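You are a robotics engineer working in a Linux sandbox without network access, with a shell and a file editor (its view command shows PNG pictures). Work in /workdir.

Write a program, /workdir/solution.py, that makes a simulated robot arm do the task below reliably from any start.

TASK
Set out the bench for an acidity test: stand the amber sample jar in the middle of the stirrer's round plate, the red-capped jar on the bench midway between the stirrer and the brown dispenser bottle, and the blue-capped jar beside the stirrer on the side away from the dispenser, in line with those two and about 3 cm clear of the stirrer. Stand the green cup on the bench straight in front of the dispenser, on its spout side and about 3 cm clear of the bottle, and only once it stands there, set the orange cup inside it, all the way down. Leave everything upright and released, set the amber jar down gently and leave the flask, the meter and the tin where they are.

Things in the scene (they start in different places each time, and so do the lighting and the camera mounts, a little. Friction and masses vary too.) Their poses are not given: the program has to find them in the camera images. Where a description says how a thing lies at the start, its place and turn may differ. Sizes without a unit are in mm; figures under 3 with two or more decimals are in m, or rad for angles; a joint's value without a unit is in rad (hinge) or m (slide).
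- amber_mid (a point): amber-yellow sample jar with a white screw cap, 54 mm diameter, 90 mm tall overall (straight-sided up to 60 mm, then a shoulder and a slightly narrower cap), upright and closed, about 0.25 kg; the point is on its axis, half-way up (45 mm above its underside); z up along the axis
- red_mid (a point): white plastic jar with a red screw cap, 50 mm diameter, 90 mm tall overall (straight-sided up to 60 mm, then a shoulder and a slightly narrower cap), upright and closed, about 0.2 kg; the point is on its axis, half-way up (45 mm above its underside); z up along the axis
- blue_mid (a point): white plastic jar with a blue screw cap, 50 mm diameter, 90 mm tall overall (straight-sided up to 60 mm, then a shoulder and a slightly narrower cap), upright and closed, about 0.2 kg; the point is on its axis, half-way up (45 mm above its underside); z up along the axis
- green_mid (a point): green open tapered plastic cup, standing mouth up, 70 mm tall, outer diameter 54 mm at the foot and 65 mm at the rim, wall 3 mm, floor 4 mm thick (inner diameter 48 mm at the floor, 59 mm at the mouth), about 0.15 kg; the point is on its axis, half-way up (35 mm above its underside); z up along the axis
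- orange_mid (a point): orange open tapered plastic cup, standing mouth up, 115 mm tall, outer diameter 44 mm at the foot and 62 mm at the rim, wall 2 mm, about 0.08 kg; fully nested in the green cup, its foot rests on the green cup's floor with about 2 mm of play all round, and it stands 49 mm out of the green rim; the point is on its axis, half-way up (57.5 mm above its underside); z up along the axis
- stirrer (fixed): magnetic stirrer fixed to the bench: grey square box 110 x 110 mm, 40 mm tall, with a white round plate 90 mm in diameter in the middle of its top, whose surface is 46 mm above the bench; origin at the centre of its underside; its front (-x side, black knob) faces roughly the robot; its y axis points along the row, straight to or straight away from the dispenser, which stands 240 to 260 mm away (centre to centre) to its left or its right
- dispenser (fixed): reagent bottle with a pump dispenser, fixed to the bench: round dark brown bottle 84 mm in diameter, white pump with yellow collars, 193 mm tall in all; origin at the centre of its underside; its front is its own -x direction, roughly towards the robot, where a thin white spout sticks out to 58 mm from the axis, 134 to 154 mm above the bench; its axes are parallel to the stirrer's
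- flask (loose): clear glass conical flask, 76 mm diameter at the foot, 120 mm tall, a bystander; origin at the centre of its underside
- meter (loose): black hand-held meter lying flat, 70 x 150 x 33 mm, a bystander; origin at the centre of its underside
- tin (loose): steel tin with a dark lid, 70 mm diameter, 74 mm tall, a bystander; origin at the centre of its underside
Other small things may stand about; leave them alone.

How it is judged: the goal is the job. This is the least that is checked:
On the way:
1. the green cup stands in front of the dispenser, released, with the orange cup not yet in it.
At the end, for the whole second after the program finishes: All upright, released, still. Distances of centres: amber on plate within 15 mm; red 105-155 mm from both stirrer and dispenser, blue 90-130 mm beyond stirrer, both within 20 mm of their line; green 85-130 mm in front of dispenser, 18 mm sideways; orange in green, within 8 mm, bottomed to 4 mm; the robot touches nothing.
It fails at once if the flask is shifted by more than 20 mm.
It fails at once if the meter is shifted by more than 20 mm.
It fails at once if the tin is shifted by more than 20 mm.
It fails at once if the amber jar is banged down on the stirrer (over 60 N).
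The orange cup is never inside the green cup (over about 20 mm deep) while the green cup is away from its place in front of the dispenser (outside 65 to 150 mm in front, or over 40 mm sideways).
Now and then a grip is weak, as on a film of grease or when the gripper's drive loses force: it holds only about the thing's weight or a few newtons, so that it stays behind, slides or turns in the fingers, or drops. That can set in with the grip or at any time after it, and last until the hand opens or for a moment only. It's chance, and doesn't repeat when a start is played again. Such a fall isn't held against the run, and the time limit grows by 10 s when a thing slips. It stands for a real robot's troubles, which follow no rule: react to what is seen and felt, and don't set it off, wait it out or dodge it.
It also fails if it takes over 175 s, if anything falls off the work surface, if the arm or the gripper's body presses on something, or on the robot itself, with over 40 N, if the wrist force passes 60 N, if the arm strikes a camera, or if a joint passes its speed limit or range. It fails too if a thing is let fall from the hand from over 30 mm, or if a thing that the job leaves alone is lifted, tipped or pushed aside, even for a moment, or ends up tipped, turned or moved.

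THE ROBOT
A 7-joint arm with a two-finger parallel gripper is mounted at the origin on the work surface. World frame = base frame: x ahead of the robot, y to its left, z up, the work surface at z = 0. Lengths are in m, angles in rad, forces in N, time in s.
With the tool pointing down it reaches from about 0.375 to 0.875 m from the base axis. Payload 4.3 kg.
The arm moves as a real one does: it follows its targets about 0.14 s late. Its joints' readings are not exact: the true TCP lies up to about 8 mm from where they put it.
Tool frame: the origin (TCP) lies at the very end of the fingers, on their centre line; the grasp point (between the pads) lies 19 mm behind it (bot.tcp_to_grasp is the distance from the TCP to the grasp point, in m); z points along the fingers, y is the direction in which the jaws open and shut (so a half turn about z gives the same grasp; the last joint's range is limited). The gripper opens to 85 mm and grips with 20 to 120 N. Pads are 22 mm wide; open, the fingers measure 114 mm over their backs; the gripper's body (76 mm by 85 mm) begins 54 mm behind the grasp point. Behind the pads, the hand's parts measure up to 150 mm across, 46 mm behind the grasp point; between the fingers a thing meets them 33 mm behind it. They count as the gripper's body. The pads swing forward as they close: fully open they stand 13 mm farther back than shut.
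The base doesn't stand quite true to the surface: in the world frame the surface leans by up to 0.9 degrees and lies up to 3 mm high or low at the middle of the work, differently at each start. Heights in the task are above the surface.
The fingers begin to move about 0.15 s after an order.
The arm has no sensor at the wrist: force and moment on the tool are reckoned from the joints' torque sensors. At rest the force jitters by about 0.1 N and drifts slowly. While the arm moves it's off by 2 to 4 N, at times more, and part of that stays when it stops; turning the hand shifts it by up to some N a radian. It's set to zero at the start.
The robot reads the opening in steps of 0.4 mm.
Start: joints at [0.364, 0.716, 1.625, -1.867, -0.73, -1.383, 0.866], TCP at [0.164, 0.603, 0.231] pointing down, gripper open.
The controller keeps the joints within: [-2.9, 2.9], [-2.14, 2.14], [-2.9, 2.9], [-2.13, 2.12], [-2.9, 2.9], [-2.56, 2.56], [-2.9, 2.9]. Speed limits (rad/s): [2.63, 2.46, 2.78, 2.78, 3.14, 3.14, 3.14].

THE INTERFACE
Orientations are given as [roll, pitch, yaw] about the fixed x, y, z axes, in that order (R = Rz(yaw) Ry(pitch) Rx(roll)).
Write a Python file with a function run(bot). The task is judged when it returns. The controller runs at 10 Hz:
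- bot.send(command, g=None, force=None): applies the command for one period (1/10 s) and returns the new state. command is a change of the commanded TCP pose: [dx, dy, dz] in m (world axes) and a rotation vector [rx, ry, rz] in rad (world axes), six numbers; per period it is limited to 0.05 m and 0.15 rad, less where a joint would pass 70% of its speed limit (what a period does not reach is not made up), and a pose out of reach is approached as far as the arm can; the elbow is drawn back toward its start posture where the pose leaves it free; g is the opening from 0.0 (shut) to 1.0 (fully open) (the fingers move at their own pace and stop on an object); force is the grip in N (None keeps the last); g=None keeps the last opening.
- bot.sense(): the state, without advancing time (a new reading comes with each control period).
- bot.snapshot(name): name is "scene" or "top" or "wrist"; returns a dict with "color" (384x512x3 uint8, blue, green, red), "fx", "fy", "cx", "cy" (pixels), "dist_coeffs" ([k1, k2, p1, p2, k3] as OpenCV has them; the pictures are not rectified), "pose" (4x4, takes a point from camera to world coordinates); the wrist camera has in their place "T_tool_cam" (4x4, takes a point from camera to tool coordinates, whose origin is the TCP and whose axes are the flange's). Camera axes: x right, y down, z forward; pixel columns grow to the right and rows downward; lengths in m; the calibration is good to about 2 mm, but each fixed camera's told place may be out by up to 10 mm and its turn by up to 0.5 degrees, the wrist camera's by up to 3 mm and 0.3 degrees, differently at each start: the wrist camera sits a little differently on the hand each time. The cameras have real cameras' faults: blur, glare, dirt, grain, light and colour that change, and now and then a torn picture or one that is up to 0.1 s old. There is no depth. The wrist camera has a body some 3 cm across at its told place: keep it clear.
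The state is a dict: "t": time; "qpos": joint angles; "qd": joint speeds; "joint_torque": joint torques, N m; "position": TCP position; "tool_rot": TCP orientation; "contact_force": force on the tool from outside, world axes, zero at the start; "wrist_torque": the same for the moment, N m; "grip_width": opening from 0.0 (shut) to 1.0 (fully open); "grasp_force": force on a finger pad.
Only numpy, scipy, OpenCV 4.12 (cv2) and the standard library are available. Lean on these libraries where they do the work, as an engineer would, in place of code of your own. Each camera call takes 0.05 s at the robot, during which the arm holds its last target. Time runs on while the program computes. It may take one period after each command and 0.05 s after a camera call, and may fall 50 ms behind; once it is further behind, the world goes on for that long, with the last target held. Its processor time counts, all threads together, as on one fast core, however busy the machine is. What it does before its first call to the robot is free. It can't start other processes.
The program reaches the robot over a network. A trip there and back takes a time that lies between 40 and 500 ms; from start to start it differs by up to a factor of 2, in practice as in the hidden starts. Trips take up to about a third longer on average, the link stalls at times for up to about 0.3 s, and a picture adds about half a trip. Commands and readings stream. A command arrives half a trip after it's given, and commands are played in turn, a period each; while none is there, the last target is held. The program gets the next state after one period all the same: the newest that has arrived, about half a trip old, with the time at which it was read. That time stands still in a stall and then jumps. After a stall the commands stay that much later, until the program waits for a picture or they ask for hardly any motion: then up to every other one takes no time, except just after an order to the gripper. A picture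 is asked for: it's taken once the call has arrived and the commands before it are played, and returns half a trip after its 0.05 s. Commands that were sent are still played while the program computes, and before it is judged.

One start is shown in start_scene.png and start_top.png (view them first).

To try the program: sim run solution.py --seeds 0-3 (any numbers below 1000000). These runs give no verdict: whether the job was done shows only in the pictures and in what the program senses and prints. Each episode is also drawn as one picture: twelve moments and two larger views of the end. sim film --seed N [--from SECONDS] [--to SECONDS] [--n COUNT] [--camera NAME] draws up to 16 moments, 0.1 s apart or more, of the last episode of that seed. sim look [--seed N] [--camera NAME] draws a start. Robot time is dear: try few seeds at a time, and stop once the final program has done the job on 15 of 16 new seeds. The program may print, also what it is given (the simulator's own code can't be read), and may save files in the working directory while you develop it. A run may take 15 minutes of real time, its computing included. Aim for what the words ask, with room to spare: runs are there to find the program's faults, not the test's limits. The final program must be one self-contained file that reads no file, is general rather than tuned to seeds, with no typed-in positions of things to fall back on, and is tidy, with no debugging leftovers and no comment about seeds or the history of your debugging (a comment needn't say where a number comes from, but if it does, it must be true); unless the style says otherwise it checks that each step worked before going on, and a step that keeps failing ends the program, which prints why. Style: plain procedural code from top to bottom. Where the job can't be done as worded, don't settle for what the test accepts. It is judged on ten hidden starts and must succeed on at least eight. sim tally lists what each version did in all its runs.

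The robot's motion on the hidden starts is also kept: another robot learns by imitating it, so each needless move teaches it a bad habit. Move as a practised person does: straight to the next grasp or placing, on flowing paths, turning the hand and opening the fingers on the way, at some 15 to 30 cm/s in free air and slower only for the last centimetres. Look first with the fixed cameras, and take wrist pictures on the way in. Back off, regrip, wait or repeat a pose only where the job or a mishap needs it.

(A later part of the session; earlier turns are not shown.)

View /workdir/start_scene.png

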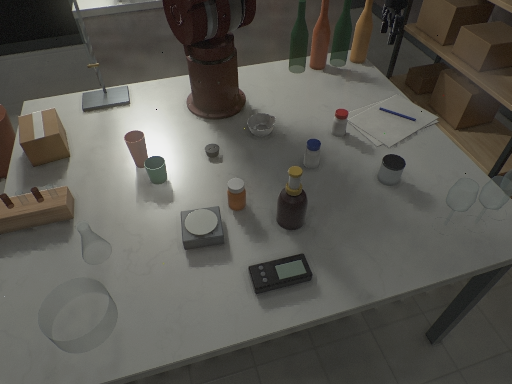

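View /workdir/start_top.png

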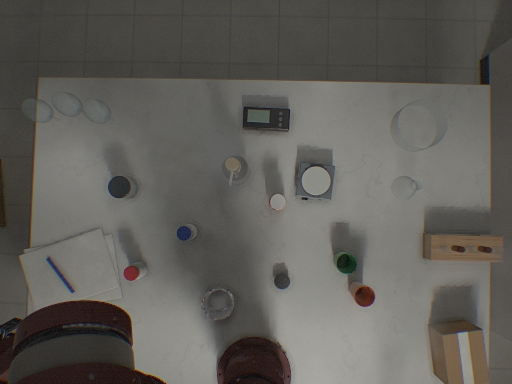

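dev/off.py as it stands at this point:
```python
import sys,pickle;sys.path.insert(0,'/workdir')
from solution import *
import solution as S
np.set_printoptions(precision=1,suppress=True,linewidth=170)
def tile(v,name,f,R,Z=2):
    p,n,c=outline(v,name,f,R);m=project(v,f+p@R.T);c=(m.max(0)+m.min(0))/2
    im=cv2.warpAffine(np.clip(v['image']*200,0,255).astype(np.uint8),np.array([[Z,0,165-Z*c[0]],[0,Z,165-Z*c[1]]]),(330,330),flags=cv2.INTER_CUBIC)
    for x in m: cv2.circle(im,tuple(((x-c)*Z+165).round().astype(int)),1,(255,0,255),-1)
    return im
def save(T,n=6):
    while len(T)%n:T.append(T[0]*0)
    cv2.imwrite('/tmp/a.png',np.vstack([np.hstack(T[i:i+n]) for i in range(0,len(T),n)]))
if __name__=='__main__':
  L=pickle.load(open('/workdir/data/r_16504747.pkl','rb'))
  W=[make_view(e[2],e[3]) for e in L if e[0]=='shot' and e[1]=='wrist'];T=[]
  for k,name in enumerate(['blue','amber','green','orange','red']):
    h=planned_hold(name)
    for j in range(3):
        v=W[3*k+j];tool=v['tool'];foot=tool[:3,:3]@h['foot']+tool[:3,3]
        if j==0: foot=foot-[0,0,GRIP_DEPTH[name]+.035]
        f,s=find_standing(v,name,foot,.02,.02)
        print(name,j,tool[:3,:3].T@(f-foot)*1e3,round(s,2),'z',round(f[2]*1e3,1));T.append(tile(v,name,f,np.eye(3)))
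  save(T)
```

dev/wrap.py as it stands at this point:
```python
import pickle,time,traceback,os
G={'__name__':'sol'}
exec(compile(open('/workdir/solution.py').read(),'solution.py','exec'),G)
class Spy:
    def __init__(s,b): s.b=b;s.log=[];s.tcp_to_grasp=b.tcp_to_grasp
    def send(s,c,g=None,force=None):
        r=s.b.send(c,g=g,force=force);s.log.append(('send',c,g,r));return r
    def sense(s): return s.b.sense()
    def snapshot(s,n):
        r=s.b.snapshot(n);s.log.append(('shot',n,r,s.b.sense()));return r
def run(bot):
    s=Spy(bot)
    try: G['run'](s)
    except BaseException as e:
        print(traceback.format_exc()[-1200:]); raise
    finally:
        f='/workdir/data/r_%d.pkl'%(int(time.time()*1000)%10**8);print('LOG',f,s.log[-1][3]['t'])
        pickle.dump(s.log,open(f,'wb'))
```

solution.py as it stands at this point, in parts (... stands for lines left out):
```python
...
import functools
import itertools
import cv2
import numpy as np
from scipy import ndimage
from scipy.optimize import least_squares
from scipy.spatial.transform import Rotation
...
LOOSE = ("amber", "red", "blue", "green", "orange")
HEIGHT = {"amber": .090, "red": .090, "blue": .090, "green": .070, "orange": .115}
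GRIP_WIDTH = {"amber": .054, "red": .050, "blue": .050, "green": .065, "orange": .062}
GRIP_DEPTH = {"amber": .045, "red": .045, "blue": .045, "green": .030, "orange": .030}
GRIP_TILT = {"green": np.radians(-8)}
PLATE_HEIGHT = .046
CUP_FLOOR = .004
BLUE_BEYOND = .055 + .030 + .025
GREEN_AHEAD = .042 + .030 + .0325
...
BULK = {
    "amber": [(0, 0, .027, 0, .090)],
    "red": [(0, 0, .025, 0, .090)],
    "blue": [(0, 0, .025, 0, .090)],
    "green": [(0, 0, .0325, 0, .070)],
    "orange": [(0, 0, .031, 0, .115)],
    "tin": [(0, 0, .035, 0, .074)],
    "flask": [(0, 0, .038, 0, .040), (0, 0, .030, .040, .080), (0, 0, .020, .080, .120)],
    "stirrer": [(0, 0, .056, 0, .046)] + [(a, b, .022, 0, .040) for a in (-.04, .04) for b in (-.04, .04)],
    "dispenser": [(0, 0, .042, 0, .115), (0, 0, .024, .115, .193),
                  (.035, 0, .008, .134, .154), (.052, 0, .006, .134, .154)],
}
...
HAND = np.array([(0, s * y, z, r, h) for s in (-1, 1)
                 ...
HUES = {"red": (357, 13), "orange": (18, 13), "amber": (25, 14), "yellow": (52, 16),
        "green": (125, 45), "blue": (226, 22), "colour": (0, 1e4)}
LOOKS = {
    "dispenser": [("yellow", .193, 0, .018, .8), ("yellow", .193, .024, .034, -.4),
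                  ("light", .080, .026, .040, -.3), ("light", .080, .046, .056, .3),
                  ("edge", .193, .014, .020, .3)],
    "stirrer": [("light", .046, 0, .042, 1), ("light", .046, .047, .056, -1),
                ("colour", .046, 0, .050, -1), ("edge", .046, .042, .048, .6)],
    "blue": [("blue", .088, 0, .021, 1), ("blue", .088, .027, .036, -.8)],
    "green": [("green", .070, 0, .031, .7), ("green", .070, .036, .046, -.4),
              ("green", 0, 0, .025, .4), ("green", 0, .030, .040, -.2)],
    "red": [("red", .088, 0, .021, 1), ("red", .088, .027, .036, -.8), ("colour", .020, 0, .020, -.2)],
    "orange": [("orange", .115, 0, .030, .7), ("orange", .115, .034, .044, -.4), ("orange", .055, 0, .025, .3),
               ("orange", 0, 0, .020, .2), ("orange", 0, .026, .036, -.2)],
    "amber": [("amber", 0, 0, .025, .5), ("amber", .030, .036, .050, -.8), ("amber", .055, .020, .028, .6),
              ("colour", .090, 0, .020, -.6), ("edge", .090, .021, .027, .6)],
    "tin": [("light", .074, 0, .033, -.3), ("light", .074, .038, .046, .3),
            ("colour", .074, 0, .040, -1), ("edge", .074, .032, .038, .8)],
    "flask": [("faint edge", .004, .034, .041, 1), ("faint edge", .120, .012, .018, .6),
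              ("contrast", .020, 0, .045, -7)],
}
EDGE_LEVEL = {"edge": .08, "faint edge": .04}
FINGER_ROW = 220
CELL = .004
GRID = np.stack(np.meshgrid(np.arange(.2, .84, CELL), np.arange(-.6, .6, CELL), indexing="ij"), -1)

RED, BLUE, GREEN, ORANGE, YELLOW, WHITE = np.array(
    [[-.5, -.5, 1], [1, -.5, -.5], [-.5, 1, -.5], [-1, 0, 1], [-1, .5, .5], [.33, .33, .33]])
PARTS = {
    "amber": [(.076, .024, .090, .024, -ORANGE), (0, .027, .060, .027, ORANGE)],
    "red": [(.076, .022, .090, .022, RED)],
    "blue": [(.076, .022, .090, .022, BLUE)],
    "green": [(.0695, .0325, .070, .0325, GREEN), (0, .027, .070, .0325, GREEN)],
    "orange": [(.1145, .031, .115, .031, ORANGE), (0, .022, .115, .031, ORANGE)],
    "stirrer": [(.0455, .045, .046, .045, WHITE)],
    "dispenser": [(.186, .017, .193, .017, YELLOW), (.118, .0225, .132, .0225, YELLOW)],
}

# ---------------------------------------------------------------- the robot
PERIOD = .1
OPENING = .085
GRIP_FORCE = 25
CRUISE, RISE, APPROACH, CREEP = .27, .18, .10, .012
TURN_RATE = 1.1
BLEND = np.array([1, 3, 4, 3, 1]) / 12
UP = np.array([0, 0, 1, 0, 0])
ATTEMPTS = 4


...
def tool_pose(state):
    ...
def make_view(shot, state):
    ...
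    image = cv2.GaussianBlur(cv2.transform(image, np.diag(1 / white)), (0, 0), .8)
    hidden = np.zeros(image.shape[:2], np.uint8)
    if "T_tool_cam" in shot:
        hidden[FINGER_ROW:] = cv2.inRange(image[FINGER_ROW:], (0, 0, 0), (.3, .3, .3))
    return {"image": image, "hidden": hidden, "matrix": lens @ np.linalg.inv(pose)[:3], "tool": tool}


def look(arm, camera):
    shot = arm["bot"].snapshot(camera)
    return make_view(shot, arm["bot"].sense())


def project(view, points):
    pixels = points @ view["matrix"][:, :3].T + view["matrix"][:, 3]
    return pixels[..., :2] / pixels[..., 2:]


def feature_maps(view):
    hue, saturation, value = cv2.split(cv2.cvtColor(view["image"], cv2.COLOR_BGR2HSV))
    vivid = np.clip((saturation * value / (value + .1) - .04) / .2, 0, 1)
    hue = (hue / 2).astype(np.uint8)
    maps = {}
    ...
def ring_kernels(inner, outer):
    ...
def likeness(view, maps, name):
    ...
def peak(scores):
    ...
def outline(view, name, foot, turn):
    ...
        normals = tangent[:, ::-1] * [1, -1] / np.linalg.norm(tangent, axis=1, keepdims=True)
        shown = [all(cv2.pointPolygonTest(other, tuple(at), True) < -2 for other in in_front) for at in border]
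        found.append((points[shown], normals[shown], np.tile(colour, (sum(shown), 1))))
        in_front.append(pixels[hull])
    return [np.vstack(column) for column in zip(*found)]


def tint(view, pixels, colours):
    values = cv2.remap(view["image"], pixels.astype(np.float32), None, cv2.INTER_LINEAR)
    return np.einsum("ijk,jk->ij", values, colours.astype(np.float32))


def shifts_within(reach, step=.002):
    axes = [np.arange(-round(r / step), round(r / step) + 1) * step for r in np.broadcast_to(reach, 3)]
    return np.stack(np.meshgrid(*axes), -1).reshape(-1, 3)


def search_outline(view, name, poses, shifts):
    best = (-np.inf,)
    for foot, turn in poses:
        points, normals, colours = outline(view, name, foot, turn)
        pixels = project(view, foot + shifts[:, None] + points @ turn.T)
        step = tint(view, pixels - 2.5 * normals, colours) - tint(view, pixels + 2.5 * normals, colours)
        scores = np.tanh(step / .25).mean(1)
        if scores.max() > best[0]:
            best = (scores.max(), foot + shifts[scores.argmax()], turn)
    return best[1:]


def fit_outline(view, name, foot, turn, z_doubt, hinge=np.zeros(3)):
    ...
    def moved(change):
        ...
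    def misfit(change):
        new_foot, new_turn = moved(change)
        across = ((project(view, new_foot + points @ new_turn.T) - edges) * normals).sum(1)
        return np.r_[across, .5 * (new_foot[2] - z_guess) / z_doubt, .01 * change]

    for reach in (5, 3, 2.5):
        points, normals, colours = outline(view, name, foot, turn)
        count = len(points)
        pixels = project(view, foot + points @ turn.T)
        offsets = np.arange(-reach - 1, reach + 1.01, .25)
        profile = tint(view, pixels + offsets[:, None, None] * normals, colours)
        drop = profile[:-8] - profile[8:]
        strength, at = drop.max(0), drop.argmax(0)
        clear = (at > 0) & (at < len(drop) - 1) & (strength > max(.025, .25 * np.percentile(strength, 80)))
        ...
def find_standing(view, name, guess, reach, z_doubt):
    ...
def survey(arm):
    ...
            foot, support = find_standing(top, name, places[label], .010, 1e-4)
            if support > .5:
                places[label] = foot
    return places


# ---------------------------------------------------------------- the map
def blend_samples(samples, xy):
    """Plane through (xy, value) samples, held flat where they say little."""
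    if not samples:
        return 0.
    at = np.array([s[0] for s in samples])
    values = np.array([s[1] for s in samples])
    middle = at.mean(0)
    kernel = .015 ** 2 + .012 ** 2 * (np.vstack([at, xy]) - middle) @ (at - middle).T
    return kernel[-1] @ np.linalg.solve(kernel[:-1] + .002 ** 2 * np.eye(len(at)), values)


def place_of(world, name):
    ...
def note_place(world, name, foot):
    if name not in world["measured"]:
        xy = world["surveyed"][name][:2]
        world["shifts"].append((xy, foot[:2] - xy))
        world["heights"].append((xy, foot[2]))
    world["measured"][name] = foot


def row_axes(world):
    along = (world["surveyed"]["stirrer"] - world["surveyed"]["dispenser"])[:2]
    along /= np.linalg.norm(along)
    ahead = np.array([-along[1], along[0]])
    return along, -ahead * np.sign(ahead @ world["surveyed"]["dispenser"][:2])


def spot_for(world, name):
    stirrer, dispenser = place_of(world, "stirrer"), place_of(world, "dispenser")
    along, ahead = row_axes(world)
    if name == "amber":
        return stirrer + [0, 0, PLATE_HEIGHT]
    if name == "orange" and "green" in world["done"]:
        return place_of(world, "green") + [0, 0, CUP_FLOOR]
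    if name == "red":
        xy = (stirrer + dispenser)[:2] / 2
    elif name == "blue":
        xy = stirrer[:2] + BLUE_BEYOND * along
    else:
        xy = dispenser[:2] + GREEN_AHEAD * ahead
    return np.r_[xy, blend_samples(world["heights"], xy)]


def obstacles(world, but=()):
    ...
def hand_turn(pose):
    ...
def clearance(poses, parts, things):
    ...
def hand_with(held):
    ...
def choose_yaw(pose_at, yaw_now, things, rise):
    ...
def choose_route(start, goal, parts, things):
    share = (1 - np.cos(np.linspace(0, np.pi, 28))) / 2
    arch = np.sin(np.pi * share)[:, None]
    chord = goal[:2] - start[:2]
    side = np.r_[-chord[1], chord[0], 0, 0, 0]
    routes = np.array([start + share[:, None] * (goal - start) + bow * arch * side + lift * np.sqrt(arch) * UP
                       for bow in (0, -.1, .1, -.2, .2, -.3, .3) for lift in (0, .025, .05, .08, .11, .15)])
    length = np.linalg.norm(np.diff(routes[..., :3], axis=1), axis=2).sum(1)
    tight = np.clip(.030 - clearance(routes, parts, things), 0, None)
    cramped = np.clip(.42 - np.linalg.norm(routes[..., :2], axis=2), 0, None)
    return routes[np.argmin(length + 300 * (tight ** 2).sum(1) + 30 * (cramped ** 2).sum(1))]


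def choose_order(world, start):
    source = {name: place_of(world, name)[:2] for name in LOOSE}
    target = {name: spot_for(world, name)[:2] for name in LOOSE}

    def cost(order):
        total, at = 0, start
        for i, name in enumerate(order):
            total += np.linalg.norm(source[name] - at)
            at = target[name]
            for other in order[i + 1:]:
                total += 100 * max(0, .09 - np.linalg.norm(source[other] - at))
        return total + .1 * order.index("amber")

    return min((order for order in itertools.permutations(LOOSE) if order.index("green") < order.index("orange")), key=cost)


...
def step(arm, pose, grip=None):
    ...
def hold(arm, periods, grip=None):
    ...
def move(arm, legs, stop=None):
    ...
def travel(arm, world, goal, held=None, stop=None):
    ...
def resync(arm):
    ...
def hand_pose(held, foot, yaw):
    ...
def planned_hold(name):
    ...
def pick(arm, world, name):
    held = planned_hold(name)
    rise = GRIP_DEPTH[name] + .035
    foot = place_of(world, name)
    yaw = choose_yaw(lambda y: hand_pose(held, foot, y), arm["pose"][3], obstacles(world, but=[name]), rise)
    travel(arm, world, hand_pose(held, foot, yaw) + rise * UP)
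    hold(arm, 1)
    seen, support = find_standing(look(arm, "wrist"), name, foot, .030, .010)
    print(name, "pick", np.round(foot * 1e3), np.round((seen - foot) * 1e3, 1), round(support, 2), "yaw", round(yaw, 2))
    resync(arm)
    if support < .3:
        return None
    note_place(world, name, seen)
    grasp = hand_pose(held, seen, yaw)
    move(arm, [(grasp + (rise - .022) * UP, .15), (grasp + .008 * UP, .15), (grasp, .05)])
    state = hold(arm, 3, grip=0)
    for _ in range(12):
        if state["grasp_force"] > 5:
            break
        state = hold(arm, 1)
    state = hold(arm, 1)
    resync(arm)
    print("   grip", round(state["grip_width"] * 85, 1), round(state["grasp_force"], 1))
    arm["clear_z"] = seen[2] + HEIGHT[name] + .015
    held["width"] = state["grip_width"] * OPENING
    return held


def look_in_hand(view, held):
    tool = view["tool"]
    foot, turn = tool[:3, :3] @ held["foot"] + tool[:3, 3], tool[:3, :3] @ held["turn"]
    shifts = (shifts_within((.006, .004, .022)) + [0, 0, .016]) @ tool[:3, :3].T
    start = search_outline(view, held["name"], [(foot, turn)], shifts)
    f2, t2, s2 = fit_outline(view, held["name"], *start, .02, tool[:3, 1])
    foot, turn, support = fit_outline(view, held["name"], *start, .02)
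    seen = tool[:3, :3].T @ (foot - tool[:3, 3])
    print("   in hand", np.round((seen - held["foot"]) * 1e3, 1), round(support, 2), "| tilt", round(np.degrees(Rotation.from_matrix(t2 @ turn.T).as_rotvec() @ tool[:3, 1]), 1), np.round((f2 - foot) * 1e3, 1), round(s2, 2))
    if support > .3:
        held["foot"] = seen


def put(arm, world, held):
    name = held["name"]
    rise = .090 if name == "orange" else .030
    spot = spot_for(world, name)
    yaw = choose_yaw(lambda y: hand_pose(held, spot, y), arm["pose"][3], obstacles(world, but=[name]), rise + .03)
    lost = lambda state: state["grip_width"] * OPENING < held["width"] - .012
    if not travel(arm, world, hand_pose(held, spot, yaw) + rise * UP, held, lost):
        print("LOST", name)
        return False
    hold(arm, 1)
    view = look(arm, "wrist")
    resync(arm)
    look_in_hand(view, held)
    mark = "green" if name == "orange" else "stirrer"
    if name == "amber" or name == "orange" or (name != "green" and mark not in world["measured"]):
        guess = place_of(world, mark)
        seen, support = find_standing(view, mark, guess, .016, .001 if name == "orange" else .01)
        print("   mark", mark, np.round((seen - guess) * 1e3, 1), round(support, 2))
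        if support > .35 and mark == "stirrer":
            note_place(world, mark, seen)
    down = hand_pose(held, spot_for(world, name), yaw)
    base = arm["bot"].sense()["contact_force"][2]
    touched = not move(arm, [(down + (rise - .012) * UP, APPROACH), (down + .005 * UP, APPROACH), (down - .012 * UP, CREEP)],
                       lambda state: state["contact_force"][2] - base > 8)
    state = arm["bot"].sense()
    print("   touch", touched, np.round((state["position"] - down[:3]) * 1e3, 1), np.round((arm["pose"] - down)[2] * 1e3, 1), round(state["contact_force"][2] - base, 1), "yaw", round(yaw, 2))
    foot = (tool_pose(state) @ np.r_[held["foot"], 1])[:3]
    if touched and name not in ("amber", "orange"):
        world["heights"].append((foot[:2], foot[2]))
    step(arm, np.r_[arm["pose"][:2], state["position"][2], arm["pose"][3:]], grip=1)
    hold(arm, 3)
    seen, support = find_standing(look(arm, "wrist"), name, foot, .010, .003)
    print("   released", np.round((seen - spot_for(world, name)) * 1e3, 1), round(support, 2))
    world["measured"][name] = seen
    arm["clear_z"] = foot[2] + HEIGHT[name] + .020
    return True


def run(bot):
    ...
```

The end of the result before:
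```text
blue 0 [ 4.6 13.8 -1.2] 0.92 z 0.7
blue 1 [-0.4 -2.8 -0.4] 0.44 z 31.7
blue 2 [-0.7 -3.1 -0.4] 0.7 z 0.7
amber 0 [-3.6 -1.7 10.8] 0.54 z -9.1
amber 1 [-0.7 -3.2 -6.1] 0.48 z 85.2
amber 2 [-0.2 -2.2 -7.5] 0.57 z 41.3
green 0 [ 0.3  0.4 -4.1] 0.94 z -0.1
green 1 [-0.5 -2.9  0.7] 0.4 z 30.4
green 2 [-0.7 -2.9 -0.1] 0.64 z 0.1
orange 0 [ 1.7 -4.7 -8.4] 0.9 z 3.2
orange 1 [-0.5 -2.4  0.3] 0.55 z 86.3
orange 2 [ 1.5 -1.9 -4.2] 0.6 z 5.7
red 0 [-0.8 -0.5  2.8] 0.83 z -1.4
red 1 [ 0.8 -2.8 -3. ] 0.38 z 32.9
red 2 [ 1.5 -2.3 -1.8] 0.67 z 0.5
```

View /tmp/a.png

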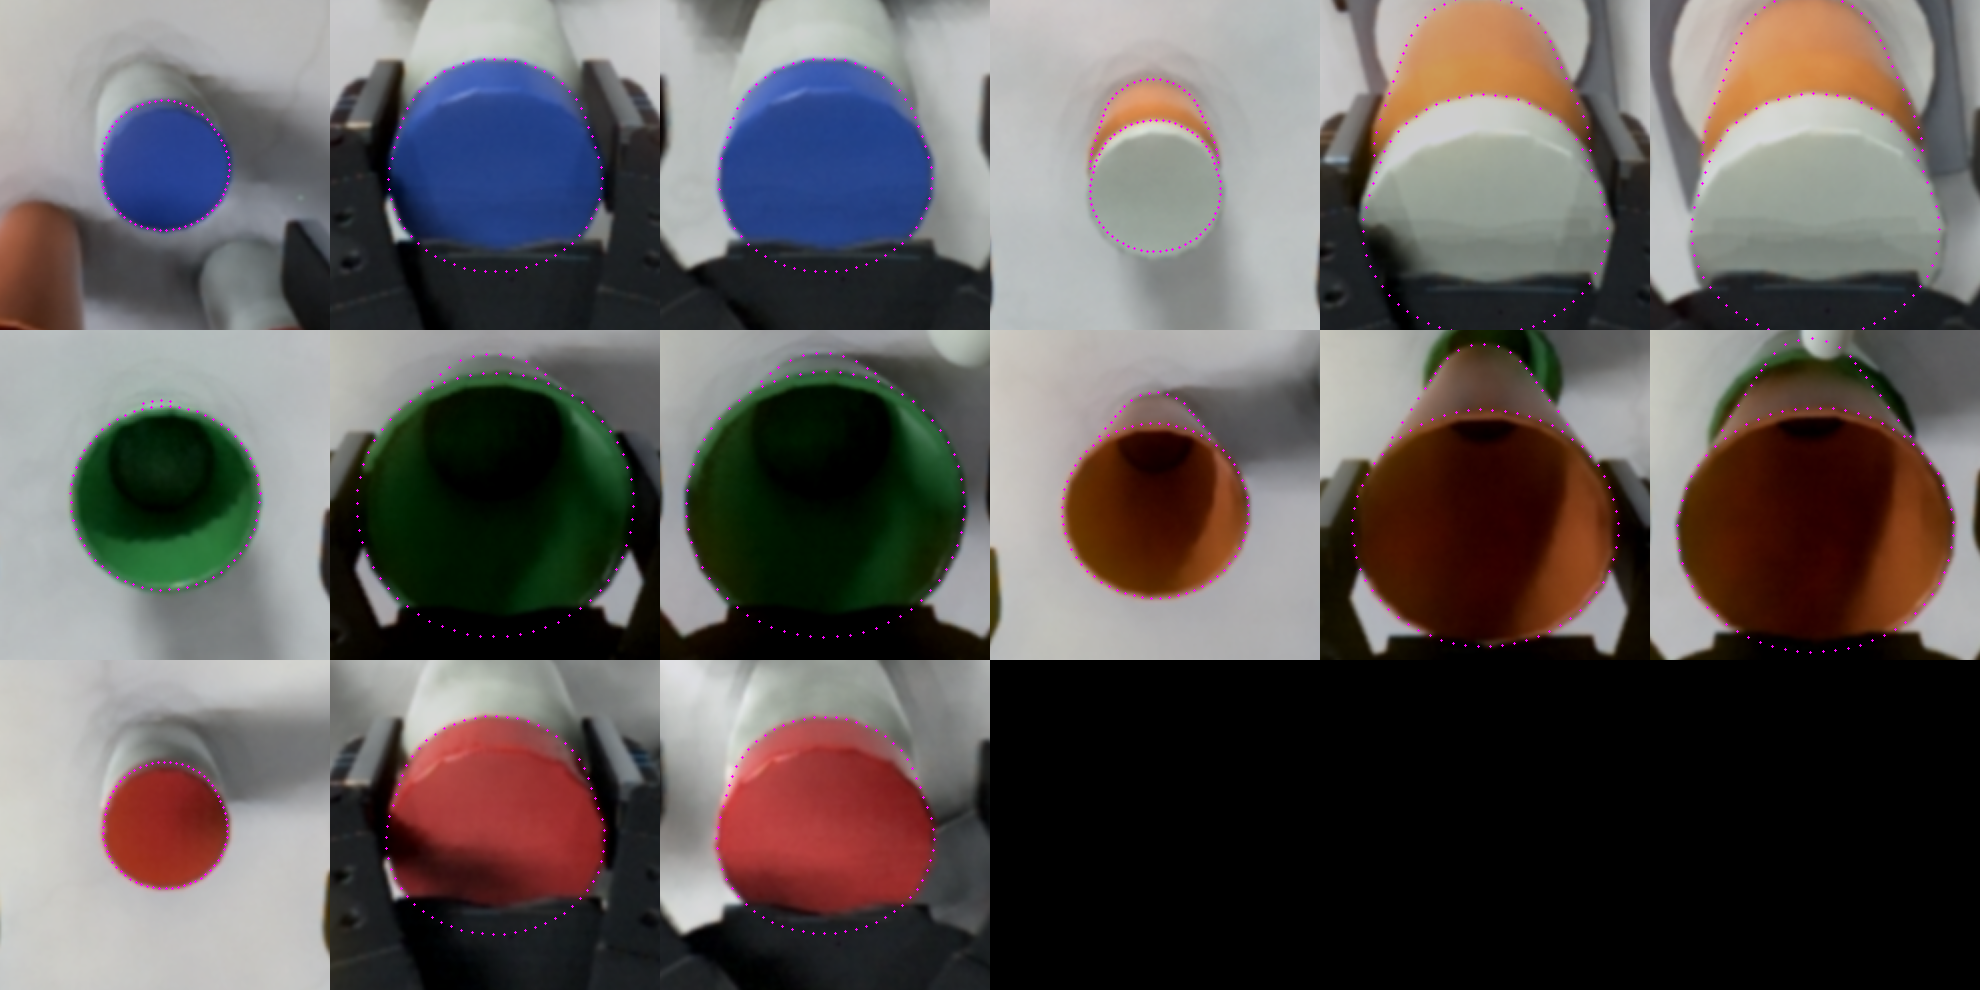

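```bash
cd /workdir; python3 - <<'E'
s=open('solution.py').read()
def rep(a,b):
    global s
    assert s.count(a)==1,(s.count(a),a)
    s=s.replace(a,b)
def between(a,b,new):
    global s
    i=s.index(a);j=s.index(b,i) if b else len(s)
    s=s[:i]+new+s[j:]
between('RED, BLUE, GREEN','PARTS','''RED, BLUE, GREEN, ORANGE, YELLOW, WHITE, ANY = np.array(
    [[-.5, -.5, 1, 0], [1, -.5, -.5, 0], [-.5, 1, -.5, 0], [-1, 0, 1, 0], [-1, .5, .5, 0], [.33, .33, .33, 0], [1, 0, 0, 1]])
''')
rep('(.076, .024, .090, .024, -ORANGE), (0, .027, .060, .027, ORANGE)','(.076, .024, .090, .024, ANY), (0, .026, .060, .0265, ORANGE)')
between('def tint','def shifts_within','''def tint(view, pixels, colours):
    values = cv2.remap(view["image"], pixels.astype(np.float32), None, cv2.INTER_LINEAR)
    return np.einsum("ijk,jk->ij", values, colours[:, :3].astype(np.float32))


def fall(inside, outside, colours):
    return np.where(colours[:, 3], np.abs(inside - outside), inside - outside)


''')
rep('step = tint(view, pixels - 2.5 * normals, colours) - tint(view, pixels + 2.5 * normals, colours)\n        scores = np.tanh(step / .25).mean(1)',
 '''drop = fall(tint(view, pixels - 2.5 * normals, colours), tint(view, pixels + 2.5 * normals, colours), colours)
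        shown = cv2.remap(view["hidden"], (pixels + 2.5 * normals).astype(np.float32), None, cv2.INTER_NEAREST) == 0
        scores = (shown * np.tanh(drop / .25)).mean(1)''')
rep('drop = profile[:-8] - profile[8:]','drop = fall(profile[:-8], profile[8:], colours)')
rep('.25 * np.percentile(strength, 80)','.2 * np.percentile(strength, 80)')
between('def look(','def project','''def look(arm, camera):
    before = arm["bot"].sense()
    shot = arm["bot"].snapshot(camera)
    state = dict(arm["bot"].sense())
    back = min(1, .05 / max(state["t"] - before["t"], 1e-3))
    state["position"] = state["position"] + back * (before["position"] - state["position"])
    return make_view(shot, state)


''')
between('def blend_samples','def row_axes','''def regress(samples, xy):
    """Value and standard error at xy of a nearly flat field sampled as (xy, value, standard error)."""
    if not samples:
        return 0., .010
    at, values, errors = (np.array(column) for column in zip(*samples))
    at = np.vstack([at, xy]) - at.mean(0)
    apart = np.linalg.norm(at[:, None] - at, axis=2)
    kernel = .015 ** 2 + .010 ** 2 * at @ at.T + .001 ** 2 * np.exp(-.5 * (apart / .2) ** 2)
    weights = np.linalg.solve(kernel[:-1, :-1] + np.diag(errors ** 2), kernel[-1, :-1])
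    return weights @ values, np.sqrt(kernel[-1, -1] - weights @ kernel[-1, :-1])


def on_bench(world, xy):
    return np.r_[xy, regress(world["heights"], xy)[0]]


def place_of(world, name):
    if name in world["measured"]:
        return world["measured"][name]
    xy = world["surveyed"][name][:2]
    return on_bench(world, xy + regress(world["shifts"], xy)[0])


def note_place(world, name, foot):
    if name not in world["measured"]:
        xy = world["surveyed"][name][:2]
        world["shifts"].append((xy, foot[:2] - xy, .002))
    world["measured"][name] = foot


''')
rep('return np.r_[xy, blend_samples(world["heights"], xy)]','return on_bench(world, xy)')
between('    length = np.linalg.norm(np.diff(routes','def choose_order','''    pieces = np.linalg.norm(np.gradient(routes[..., :3], axis=1), axis=2)
    room = clearance(routes, parts, things)
    toll = (1 + 2 * routes[..., 2] + (np.clip(.030 - room, 0, None) / .010) ** 2 + 100 * (room < .008)
            + (np.clip(.42 - np.linalg.norm(routes[..., :2], axis=2), 0, None) / .03) ** 2)
    return routes[np.argmin((pieces * toll).sum(1))]


''')
rep('GRIP_FORCE = 25','GRIP_FORCE = 20')
rep('.27, .18, .10, .012','.27, .18, .10, .004')
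between('    note_place(world, name, seen)\n    grasp','def look_in_hand','''    seen0 = seen
    level, doubt = regress(world["heights"] + [(seen[:2], seen[2], .004)], seen[:2])
    seen, _, _ = fit_outline(view, name, np.r_[seen[:2], level], np.eye(3), .0003)
    grasp = hand_pose(held, seen, yaw)
    move(arm, [(grasp + (rise - .022) * UP, .15), (grasp + .008 * UP, .15), (grasp, .05)])
    hold(arm, 1, grip=0)
    view = look(arm, "wrist")
    near, support = find_standing(view, name, seen, .006, .01)
    print("   near", np.round((near - seen0) * 1e3, 1), round(support, 2), "z", round(near[2] * 1e3, 1), "pred", np.round(np.array(regress(world["heights"], near[:2])) * 1e3, 1))
    if support > .35:
        seen = near
        world["heights"].append((seen[:2], seen[2], .001))
    note_place(world, name, seen)
    held["foot"] = (np.linalg.inv(view["tool"]) @ np.r_[seen, 1])[:3]
    for _ in range(12):
        state = hold(arm, 1)
        if state["grasp_force"] > 5:
            break
    print("   grip", round(state["t"], 1), round(state["grip_width"] * 85, 1), round(state["grasp_force"], 1), np.round(held["foot"] * 1e3, 1))
    arm["clear_z"] = seen[2] + HEIGHT[name] + .015
    held["width"] = state["grip_width"] * OPENING
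    return held


''')
rep('''    seen, support = find_standing(look(arm, "wrist"), name, foot, .030, .010)''','''    view = look(arm, "wrist")
    seen, support = find_standing(view, name, foot, .030, .010)''')
rep('''    if support > .3:
        held["foot"] = seen''','''    if support > .3:
        held["foot"] = np.r_[seen[:2], seen[2] if abs(seen[2] - held["foot"][2]) > .003 else held["foot"][2]]''')
between('    mark = "green"','    foot = (tool_pose(state)','''    mark = "green" if name == "orange" else "stirrer"
    if name != "green":
        guess = place_of(world, mark)
        seen, support = find_standing(view, mark, guess, .016, .0003 if name == "orange" else .01)
        print("   mark", mark, np.round((seen - guess) * 1e3, 1), round(support, 2))
        if support > .4 and mark == "stirrer":
            world["heights"].append((seen[:2], seen[2], .001))
            note_place(world, mark, on_bench(world, seen[:2]))
    spot = spot_for(world, name)
    down = hand_pose(held, spot, yaw)
    margin = .001 + 1.5 * regress(world["heights"], spot[:2])[1]
    lifts = [arm["bot"].sense()["contact_force"][2]] * 4

    def feel(state):
        lifts.append(state["contact_force"][2])
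        return lifts[-1] - np.median(lifts[-6:-1]) > 3.5

    touched = not move(arm, [(down + (rise - .012) * UP, APPROACH), (down + (margin + .006) * UP, APPROACH), (down + margin * UP, .04),
                             (down - .015 * UP, max(CREEP, 1.3 * margin))], feel)
    state = arm["bot"].sense()
    print("   touch", round(state["t"], 1), touched, np.round((state["position"] - down[:3]) * 1e3, 1), "margin", round(margin * 1e3, 1), np.round(np.array(lifts[-4:]) - lifts[-5], 1), "yaw", round(yaw, 2))
''')
rep('''    if touched and name not in ("amber", "orange"):
        world["heights"].append((foot[:2], foot[2]))
    step(arm, np.r_[arm["pose"][:2], state["position"][2], arm["pose"][3:]], grip=1)
    hold(arm, 3)''','''    step(arm, np.r_[arm["pose"][:2], state["position"][2] + .001, arm["pose"][3:]], grip=1)
    print("   after", [round(hold(arm, 1)["contact_force"][2] - lifts[-5], 1) for _ in range(3)])''')
rep('name, foot, .010, .003)','name, foot, .010, .01)')
rep('''    world["measured"][name] = seen
    arm''','''    print("   foot z", round(foot[2] * 1e3, 1), round(seen[2] * 1e3, 1))
    if touched and name not in ("amber", "orange"):
        world["heights"].append((foot[:2], foot[2], .001))
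    world["measured"][name] = np.r_[seen[:2], foot[2]]
    arm''')
open('solution.py','w').write(s)
E
python3 dev/off.py | grep amber; time sim run dev/wrap.py --seeds 2-5 | grep -v resync
```

```text
amber 0 [-1.4 -1.9  1.3] 0.91 z 0.4
amber 1 [  1.2  -3.3 -10.9] 0.49 z 89.9
amber 2 [  1.3  -2.2 -11.2] 0.72 z 45.0
seed 2: ran (52.56 s, 0.8 s of it while the program computed)
  peaks (forces smoothed over 0.04 s; joint_speed as a share of its limit): {'wrist_N': 44.72, 'joint_speed': 0.78}
  printed:
    green pick [394. 288.   0.] [-5.8  1.4  1.9] 0.89 yaw 0.38
       near [-1.  -0.2 -0.3] 0.65 z 1.6 pred [ 0. 10.]
       grip 5.0 64.1 15.6 [-9.2 -0.9 39.3]
       in hand [-3.1  0.3  2.6] 0.45 | tilt 2.4 [3.2 0.6 0.8] 0.54
       touch 9.9 True [ 0.  -0.5 -4.1] margin 7.0 [0.1 0.3 0.3 4.3] yaw 0.17
       after [np.float64(47.0), np.float64(41.6), np.float64(1.1)]
       released [ 1.4 -1.1 -4.8] 0.67
       foot z -2.3 -3.3
    amber pick [ 420. -279.   -4.] [ 2.1 -5.2  0.4] 0.84 yaw 0.17
       near [ 0.6  0.1 -0.1] 0.7 z -3.4 pred [-3.7  1.9]
       grip 14.1 52.5 20.8 [ 2.2 -0.3 43.6]
       in hand [-1.2 -0.1 14.9] 0.59 | tilt 1.5 [ 1.9  0.3 -0.1] 0.73
       mark stirrer [2.3 1.1 2.7] 0.7
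       touch 19.2 True [ 1.1 -0.8 -1.2] margin 2.3 [ 0.1  2.7  2.7 24.5] yaw 0.17
       after [np.float64(26.0), np.float64(34.3), np.float64(1.9)]
       released [ 1.9 -0.5  0.1] 0.79
       foot z 46.9 48.2
    blue pick [431.  25.  -0.] [ 0.6 -0.3 -2.7] 0.92 yaw 0.12
       near [0.3 0.4 1.4] 0.66 z -1.5 pred [-0.2  0.7]
       grip 23.2 48.9 18.5 [ 0.2 -0.7 43.3]
       in hand [-9.8  2.3 17.4] 0.34 | tilt 10.6 [ 1.4 19.6  8.6] 0.39
       mark stirrer [13.6  4.4 -0.4] 0.12
       touch 31.3 False [  0.4  -0.3 -14.9] margin 2.6 [ 0.1  0.1 -0.   0. ] yaw 1.38
       after [np.float64(-0.3), np.float64(-0.3), np.float64(-0.1)]
       released [-1.7  4.3 -9.7] 0.52
       foot z -11.5 -6.6
    orange pick [285. 322.   1.] [-1.4  2.4  1.9] 0.91 yaw 1.37
       near [-0.3 -0.6 -0.1] 0.71 z 2.6 pred [0.8 1.5]
       grip 35.7 60.1 16.9 [ 0.5 -1.2 84.8]
       in hand [-3.6  1.   2.1] 0.47 | tilt 2.6 [5.9 0.4 1.3] 0.64
       mark green [ 2.1  1.7 -0.1] 0.42
       touch 40.3 True [ 0.6 -0.6  1.1] margin 2.0 [ 0.7  0.6  0.8 15.6] yaw 0.0
       after [np.float64(24.9), np.float64(1.8), np.float64(1.4)]
       released [ 1.7 -0.7  0.4] 0.63
       foot z 2.9 2.1
    red pick [ 290. -335.   -5.] [ -9.2  -5.9 -11.5] 0.69 yaw 0.0
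       near [ 7.5  2.8 12.6] 0.81 z -3.6 pred [-4.8  1.5]
       grip 44.8 48.5 21.3 [ 5.  -2.  42.3]
       in hand [-2.   1.5 -0.5] 0.47 | tilt 2.0 [1.8 2.5 0.2] 0.47
       mark stirrer [-0.4 -2.1 -0.3] 0.45
       touch 49.4 True [-0.9 -0.6  0.3] margin 2.0 [-1.1 -1.9 -2.1 30.7] yaw 0.88
       after [np.float64(40.2), np.float64(-0.5), np.float64(-0.1)]
       released [0.5 0.1 0.9] 0.72
       foot z 0.3 0.9
    LOG /workdir/data/r_16826984.pkl 51.1833
seed 3: ran (32.72 s, 0.88 s of it while the program computed)
  peaks (forces smoothed over 0.04 s; joint_speed as a share of its limit): {'wrist_N': 34.37, 'joint_speed': 0.78}
  printed:
    green pick [402. 319.   0.] [ 1.7 16.8 -2.8] 1.0 yaw 1.3
       near [-0.5 -0.8 -0.2] 0.63 z -2.9 pred [ 0. 10.]
       grip 4.7 62.3 17.3 [-12.1  -1.4  39.9]
       in hand [-1.3  0.9  0.3] 0.37 | tilt 1.6 [2.1 0.8 0.5] 0.41
       touch 8.1 True [ 0.3 -0.1  1.7] margin 6.4 [-0.6  0.   0.1 13.4] yaw 0.35
       after [np.float64(32.4), np.float64(1.9), np.float64(1.1)]
       released [ 1.6 -0.6  2.1] 0.6
       foot z -1.0 -0.8
    amber pick [481. -63.  -1.] [ 6.3 -7.  -2.1] 0.72 yaw 0.35
       near [-0.9 -0.1  0.4] 0.56 z -2.7 pred [-0.9  1.9]
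       grip 12.0 52.5 19.2 [-1.5 -0.5 45.5]
       in hand [-3.5  2.6 23. ] 0.28 | tilt 3.0 [ 0.1 -0.4 -1.1] 0.26
       mark stirrer [-1.  -0.9  2.9] 0.66
       touch 15.8 True [ 1.3  0.7 -1.7] margin 2.3 [-0.1 -0.3  1.  19.6] yaw 0.35
       after [np.float64(29.3), np.float64(36.3), np.float64(2.8)]
       released [ 1.3  1.  -0.6] 0.65
       foot z 45.5 46.5
    orange pick [ 410. -380.   -2.] [-3.3 -4.6 -3. ] 0.87 yaw 0.35
       near [-1.1 -0.6  0.1] 0.72 z -4.7 pred [-1.8  2.6]
       grip 20.2 60.1 17.1 [-1.6  0.9 84.7]
       in hand [-1.4 -1.4  1.1] 0.45 | tilt 2.0 [4.4 1.3 1. ] 0.57
       mark green [-0.2  0.2 -5.9] 0.55
       touch 24.8 True [1.4 0.  1. ] margin 2.1 [-0.   0.   0.1  5.7] yaw 0.35
       after [np.float64(32.1), np.float64(0.6), np.float64(0.6)]
       released [ 0.2 -1.4  0.2] 0.57
       foot z 4.0 3.1
    blue pick [532. 220.  -1.] [-3.4 -6.4 -8.5] 0.77 yaw 0.35
       near [ 4.7  2.1 10.6] 0.64 z 0.9 pred [-1.2  0.9]
       grip 28.7 48.5 20.0 [ 2.8  0.7 42.5]
    LOST blue
    LOG /workdir/data/r_16801652.pkl 31.3417
seed 4: ran (45.53 s, 0.66 s of it while the program computed)
  peaks (forces smoothed over 0.04 s; joint_speed as a share of its limit): {'wrist_N': 45.5, 'joint_speed': 0.73}
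  printed:
    blue pick [461. 337.   0.] [ 6.2  2.7 -1.4] 0.78 yaw 1.31
       near [-0.   2.6  4.3] 0.59 z 2.9 pred [ 0. 10.]
       grip 5.0 48.9 18.7 [ 2.3 -1.4 42.5]
       in hand [ 0.1  0.7 -2.6] 0.25 | tilt 17.4 [  4.   18.2 -14.7] 0.31
       mark stirrer [-33.   27.2  -0. ] 0.0
       touch 9.3 True [ 0.1  0.3 -3.4] margin 6.0 [0.2 0.1 0.5 4.7] yaw 1.38
       after [np.float64(4.7), np.float64(2.5), np.float64(2.2)]
       released [ 0.2 -0.9 -2.8] 0.64
       foot z -0.5 0.1
    amber pick [538.  -8.  -0.] [ 5.8 -3.  -1.1] 0.66 yaw 1.12
       near [ 0.5 -1.7  1.6] 0.5 z 0.5 pred [-0.1  2.5]
       grip 13.4 52.9 20.0 [-4.4  0.3 44.2]
       in hand [ 1.3 -1.3 -0.4] 0.42 | tilt -0.3 [-0.1 -0.1  0.4] 0.42
       mark stirrer [3.  0.2 2.7] 0.64
       touch 16.8 True [ 0.7  1.7 -1.3] margin 2.1 [ 0.4  0.1  2.7 14.3] yaw 1.12
       after [np.float64(26.5), np.float64(2.7), np.float64(2.5)]
       released [ 0.9  1.5 -1.6] 0.62
       foot z 45.5 45.1
    green pick [ 309. -303.    1.] [ -3.6 -11.5   2.7] 0.85 yaw 1.12
       near [-0.6  0.3 -1.1] 0.55 z 2.8 pred [1.2 3.3]
       grip 22.0 63.8 15.8 [-14.5  -2.   39.3]
       in hand [ 0.1  1.3 -0.4] 0.29 | tilt -0.6 [-0.7  0.4 -0.1] 0.34
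       touch 25.4 True [-5.5 -3.5  0.8] margin 2.7 [-0.5 -0.4 -0.1  5.1] yaw -0.61
       after [np.float64(32.9), np.float64(0.8), np.float64(1.4)]
       released [-6.  -4.7  0.9] 0.56
       foot z 2.1 2.2
    red pick [ 437. -307.    2.] [ 1.8  6.  -6.4] 0.8 yaw -0.61
       near [ 3.  -4.1  8.8] 0.64 z 4.6 pred [2.3 0.8]
       grip 29.4 49.3 16.9 [ 7.6 -3.7 33. ]
       in hand [-2.4  3.1  5. ] 0.34 | tilt 8.3 [  3.4 -10.1  -3.4] 0.41
       mark stirrer [-2.   0.1 -0.1] 0.05
       touch 33.4 True [-5.7 -3.2 -4. ] margin 2.2 [-0.1 -0.1 -0.1 24.1] yaw -1.25
       after [np.float64(38.7), np.float64(1.8), np.float64(2.2)]
       released [-4.  -4.5  1. ] 0.61
       foot z -2.6 2.4
    orange pick [396. 287.   3.] [-0.4  2.2 -0.3] 0.87 yaw -1.25
       near [-0.6  0.2 -0.5] 0.67 z 2.2 pred [3.  1.1]
       grip 38.6 59.8 18.8 [ 2.   1.5 86.4]
       in hand [ 0.1 -2.  -0.9] 0.48 | tilt 0.1 [ 0.2 -0.   0. ] 0.48
       mark green [-0.4  0.6 -0.1] 0.49
       touch 42.5 True [-5.2 -0.7 61.1] margin 1.9 [ 0.5  1.5  1.7 13.5] yaw 0.0
       after [np.float64(-0.8), np.float64(0.6), np.float64(0.8)]
       released [ 0.3  1.7 59.7] 0.18
       foot z 67.2 65.9
    LOG /workdir/data/r_16808766.pkl 44.1417
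seed 5: ran (46.0 s, 0.97 s of it while the program computed)
  peaks (forces smoothed over 0.04 s; joint_speed as a share of its limit): {'wrist_N': 51.29, 'joint_speed': 0.66}
  printed:
    amber pick [390. 364.   0.] [3.5 5.5 2.1] 0.79 yaw 1.31
       near [-0.3 -0.5  0.8] 0.55 z 2.9 pred [ 0. 10.]
       grip 5.1 52.9 18.2 [-0.4  0.5 44.6]
       in hand [ 3.3 -0.5 -7. ] 0.35 | tilt 1.1 [-0.3 -0.9 -6.3] 0.42
       mark stirrer [ 6.5 -2.5 -3.8] 0.62
       touch 9.2 True [-1.2 -0.1  4.3] margin 2.5 [-1.  -1.1 -0.9 50.1] yaw 1.31
       after [np.float64(51.2), np.float64(3.5), np.float64(2.8)]
       released [-0.4 -2.1 -0.7] 0.65
       foot z 49.5 44.6
    green pick [ 424. -179.   -1.] [-2.5 -6.1 -3.7] 0.9 yaw 1.6
       near [ 0.  -0.6  0.1] 0.7 z -4.7 pred [-1.1  2.3]
       grip 13.2 64.5 15.8 [-10.9  -0.3  40.3]
       in hand [-0.1  0.2  0.3] 0.32 | tilt -4.8 [-5.8 -2.4 -1.2] 0.35
       touch 17.8 True [0.2 0.1 0.3] margin 2.5 [-0.3 -0.3 -0.4 18.9] yaw 0.38
       after [np.float64(23.2), np.float64(1.0), np.float64(0.6)]
       released [ 0.  -1.  -0.3] 0.62
       foot z 1.5 0.9
    blue pick [420. 109.  -0.] [ 0.5 -0.3 -5.1] 0.77 yaw 0.38
       near [1.9 0.6 5.2] 0.58 z -0.0 pred [-0.1  0.8]
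       grip 21.5 48.9 18.9 [ 1.5  0.3 41.4]
       in hand [ 0.  -0.1 -0.2] 0.23 | tilt 0.4 [ 0.2  0.5 -0.3] 0.25
       mark stirrer [-0.5 -1.  -1.4] 0.53
       touch 26.0 True [1.6 0.2 0.4] margin 2.2 [ 0.1  0.   0.1 28.4] yaw 1.25
       after [np.float64(31.6), np.float64(2.3), np.float64(2.1)]
       released [0.2 0.4 0.4] 0.59
       foot z -2.8 -2.8
    orange pick [ 346. -265.   -5.] [-1.5 -5.3  0.6] 0.93 yaw 1.25
       near [-0.7 -0.3 -0. ] 0.7 z -4.9 pred [-5.6  1.4]
       grip 30.2 61.2 16.6 [-0.6 -1.8 85.8]
       in hand [ 0.8  1.3 -0.3] 0.48 | tilt 0.7 [0.9 1.1 0.2] 0.54
       mark green [ 0.8 -0.2 -4.7] 0.55
       touch 35.3 True [0.2 0.3 0. ] margin 1.9 [0.2 0.3 0.  7.7] yaw 0.88
       after [np.float64(34.1), np.float64(34.9), np.float64(0.7)]
       released [-0.5 -0.8 -0.3] 0.6
       foot z 5.5 5.2
    red pick [364. 258.   2.] [0.6 1.5 0.6] 0.89 yaw 0.62
       near [-0.8  1.1  0.6] 0.66 z 2.7 pred [1.6 0.8]
       grip 39.4 48.5 18.7 [-0.4 -1.2 45.1]
       in hand [-0.2  1.6  1.2] 0.27 | tilt 10.8 [ 6.9 10.2 -8.3] 0.27
       mark stirrer [0.4 1.8 2.3] 0.05
       touch 42.8 True [-0.8  0.5  0.9] margin 2.1 [-0.4 -0.7 -0.4 30. ] yaw 1.0
       after [np.float64(36.4), np.float64(2.0), np.float64(1.1)]
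       released [ 1.3 -0.2  0.2] 0.59
       foot z 0.9 0.2
    LOG /workdir/data/r_16810827.pkl 44.5917
seed 2 drawn, picture: /workdir/pics/film_26_2.png
seed 3 drawn, picture: /workdir/pics/film_26_3.png
seed 4 drawn, picture: /workdir/pics/film_26_4.png
seed 5 drawn, picture: /workdir/pics/film_26_5.png
4 run

real	1m33.629s
user	0m0.030s
sys	0m0.013s
```

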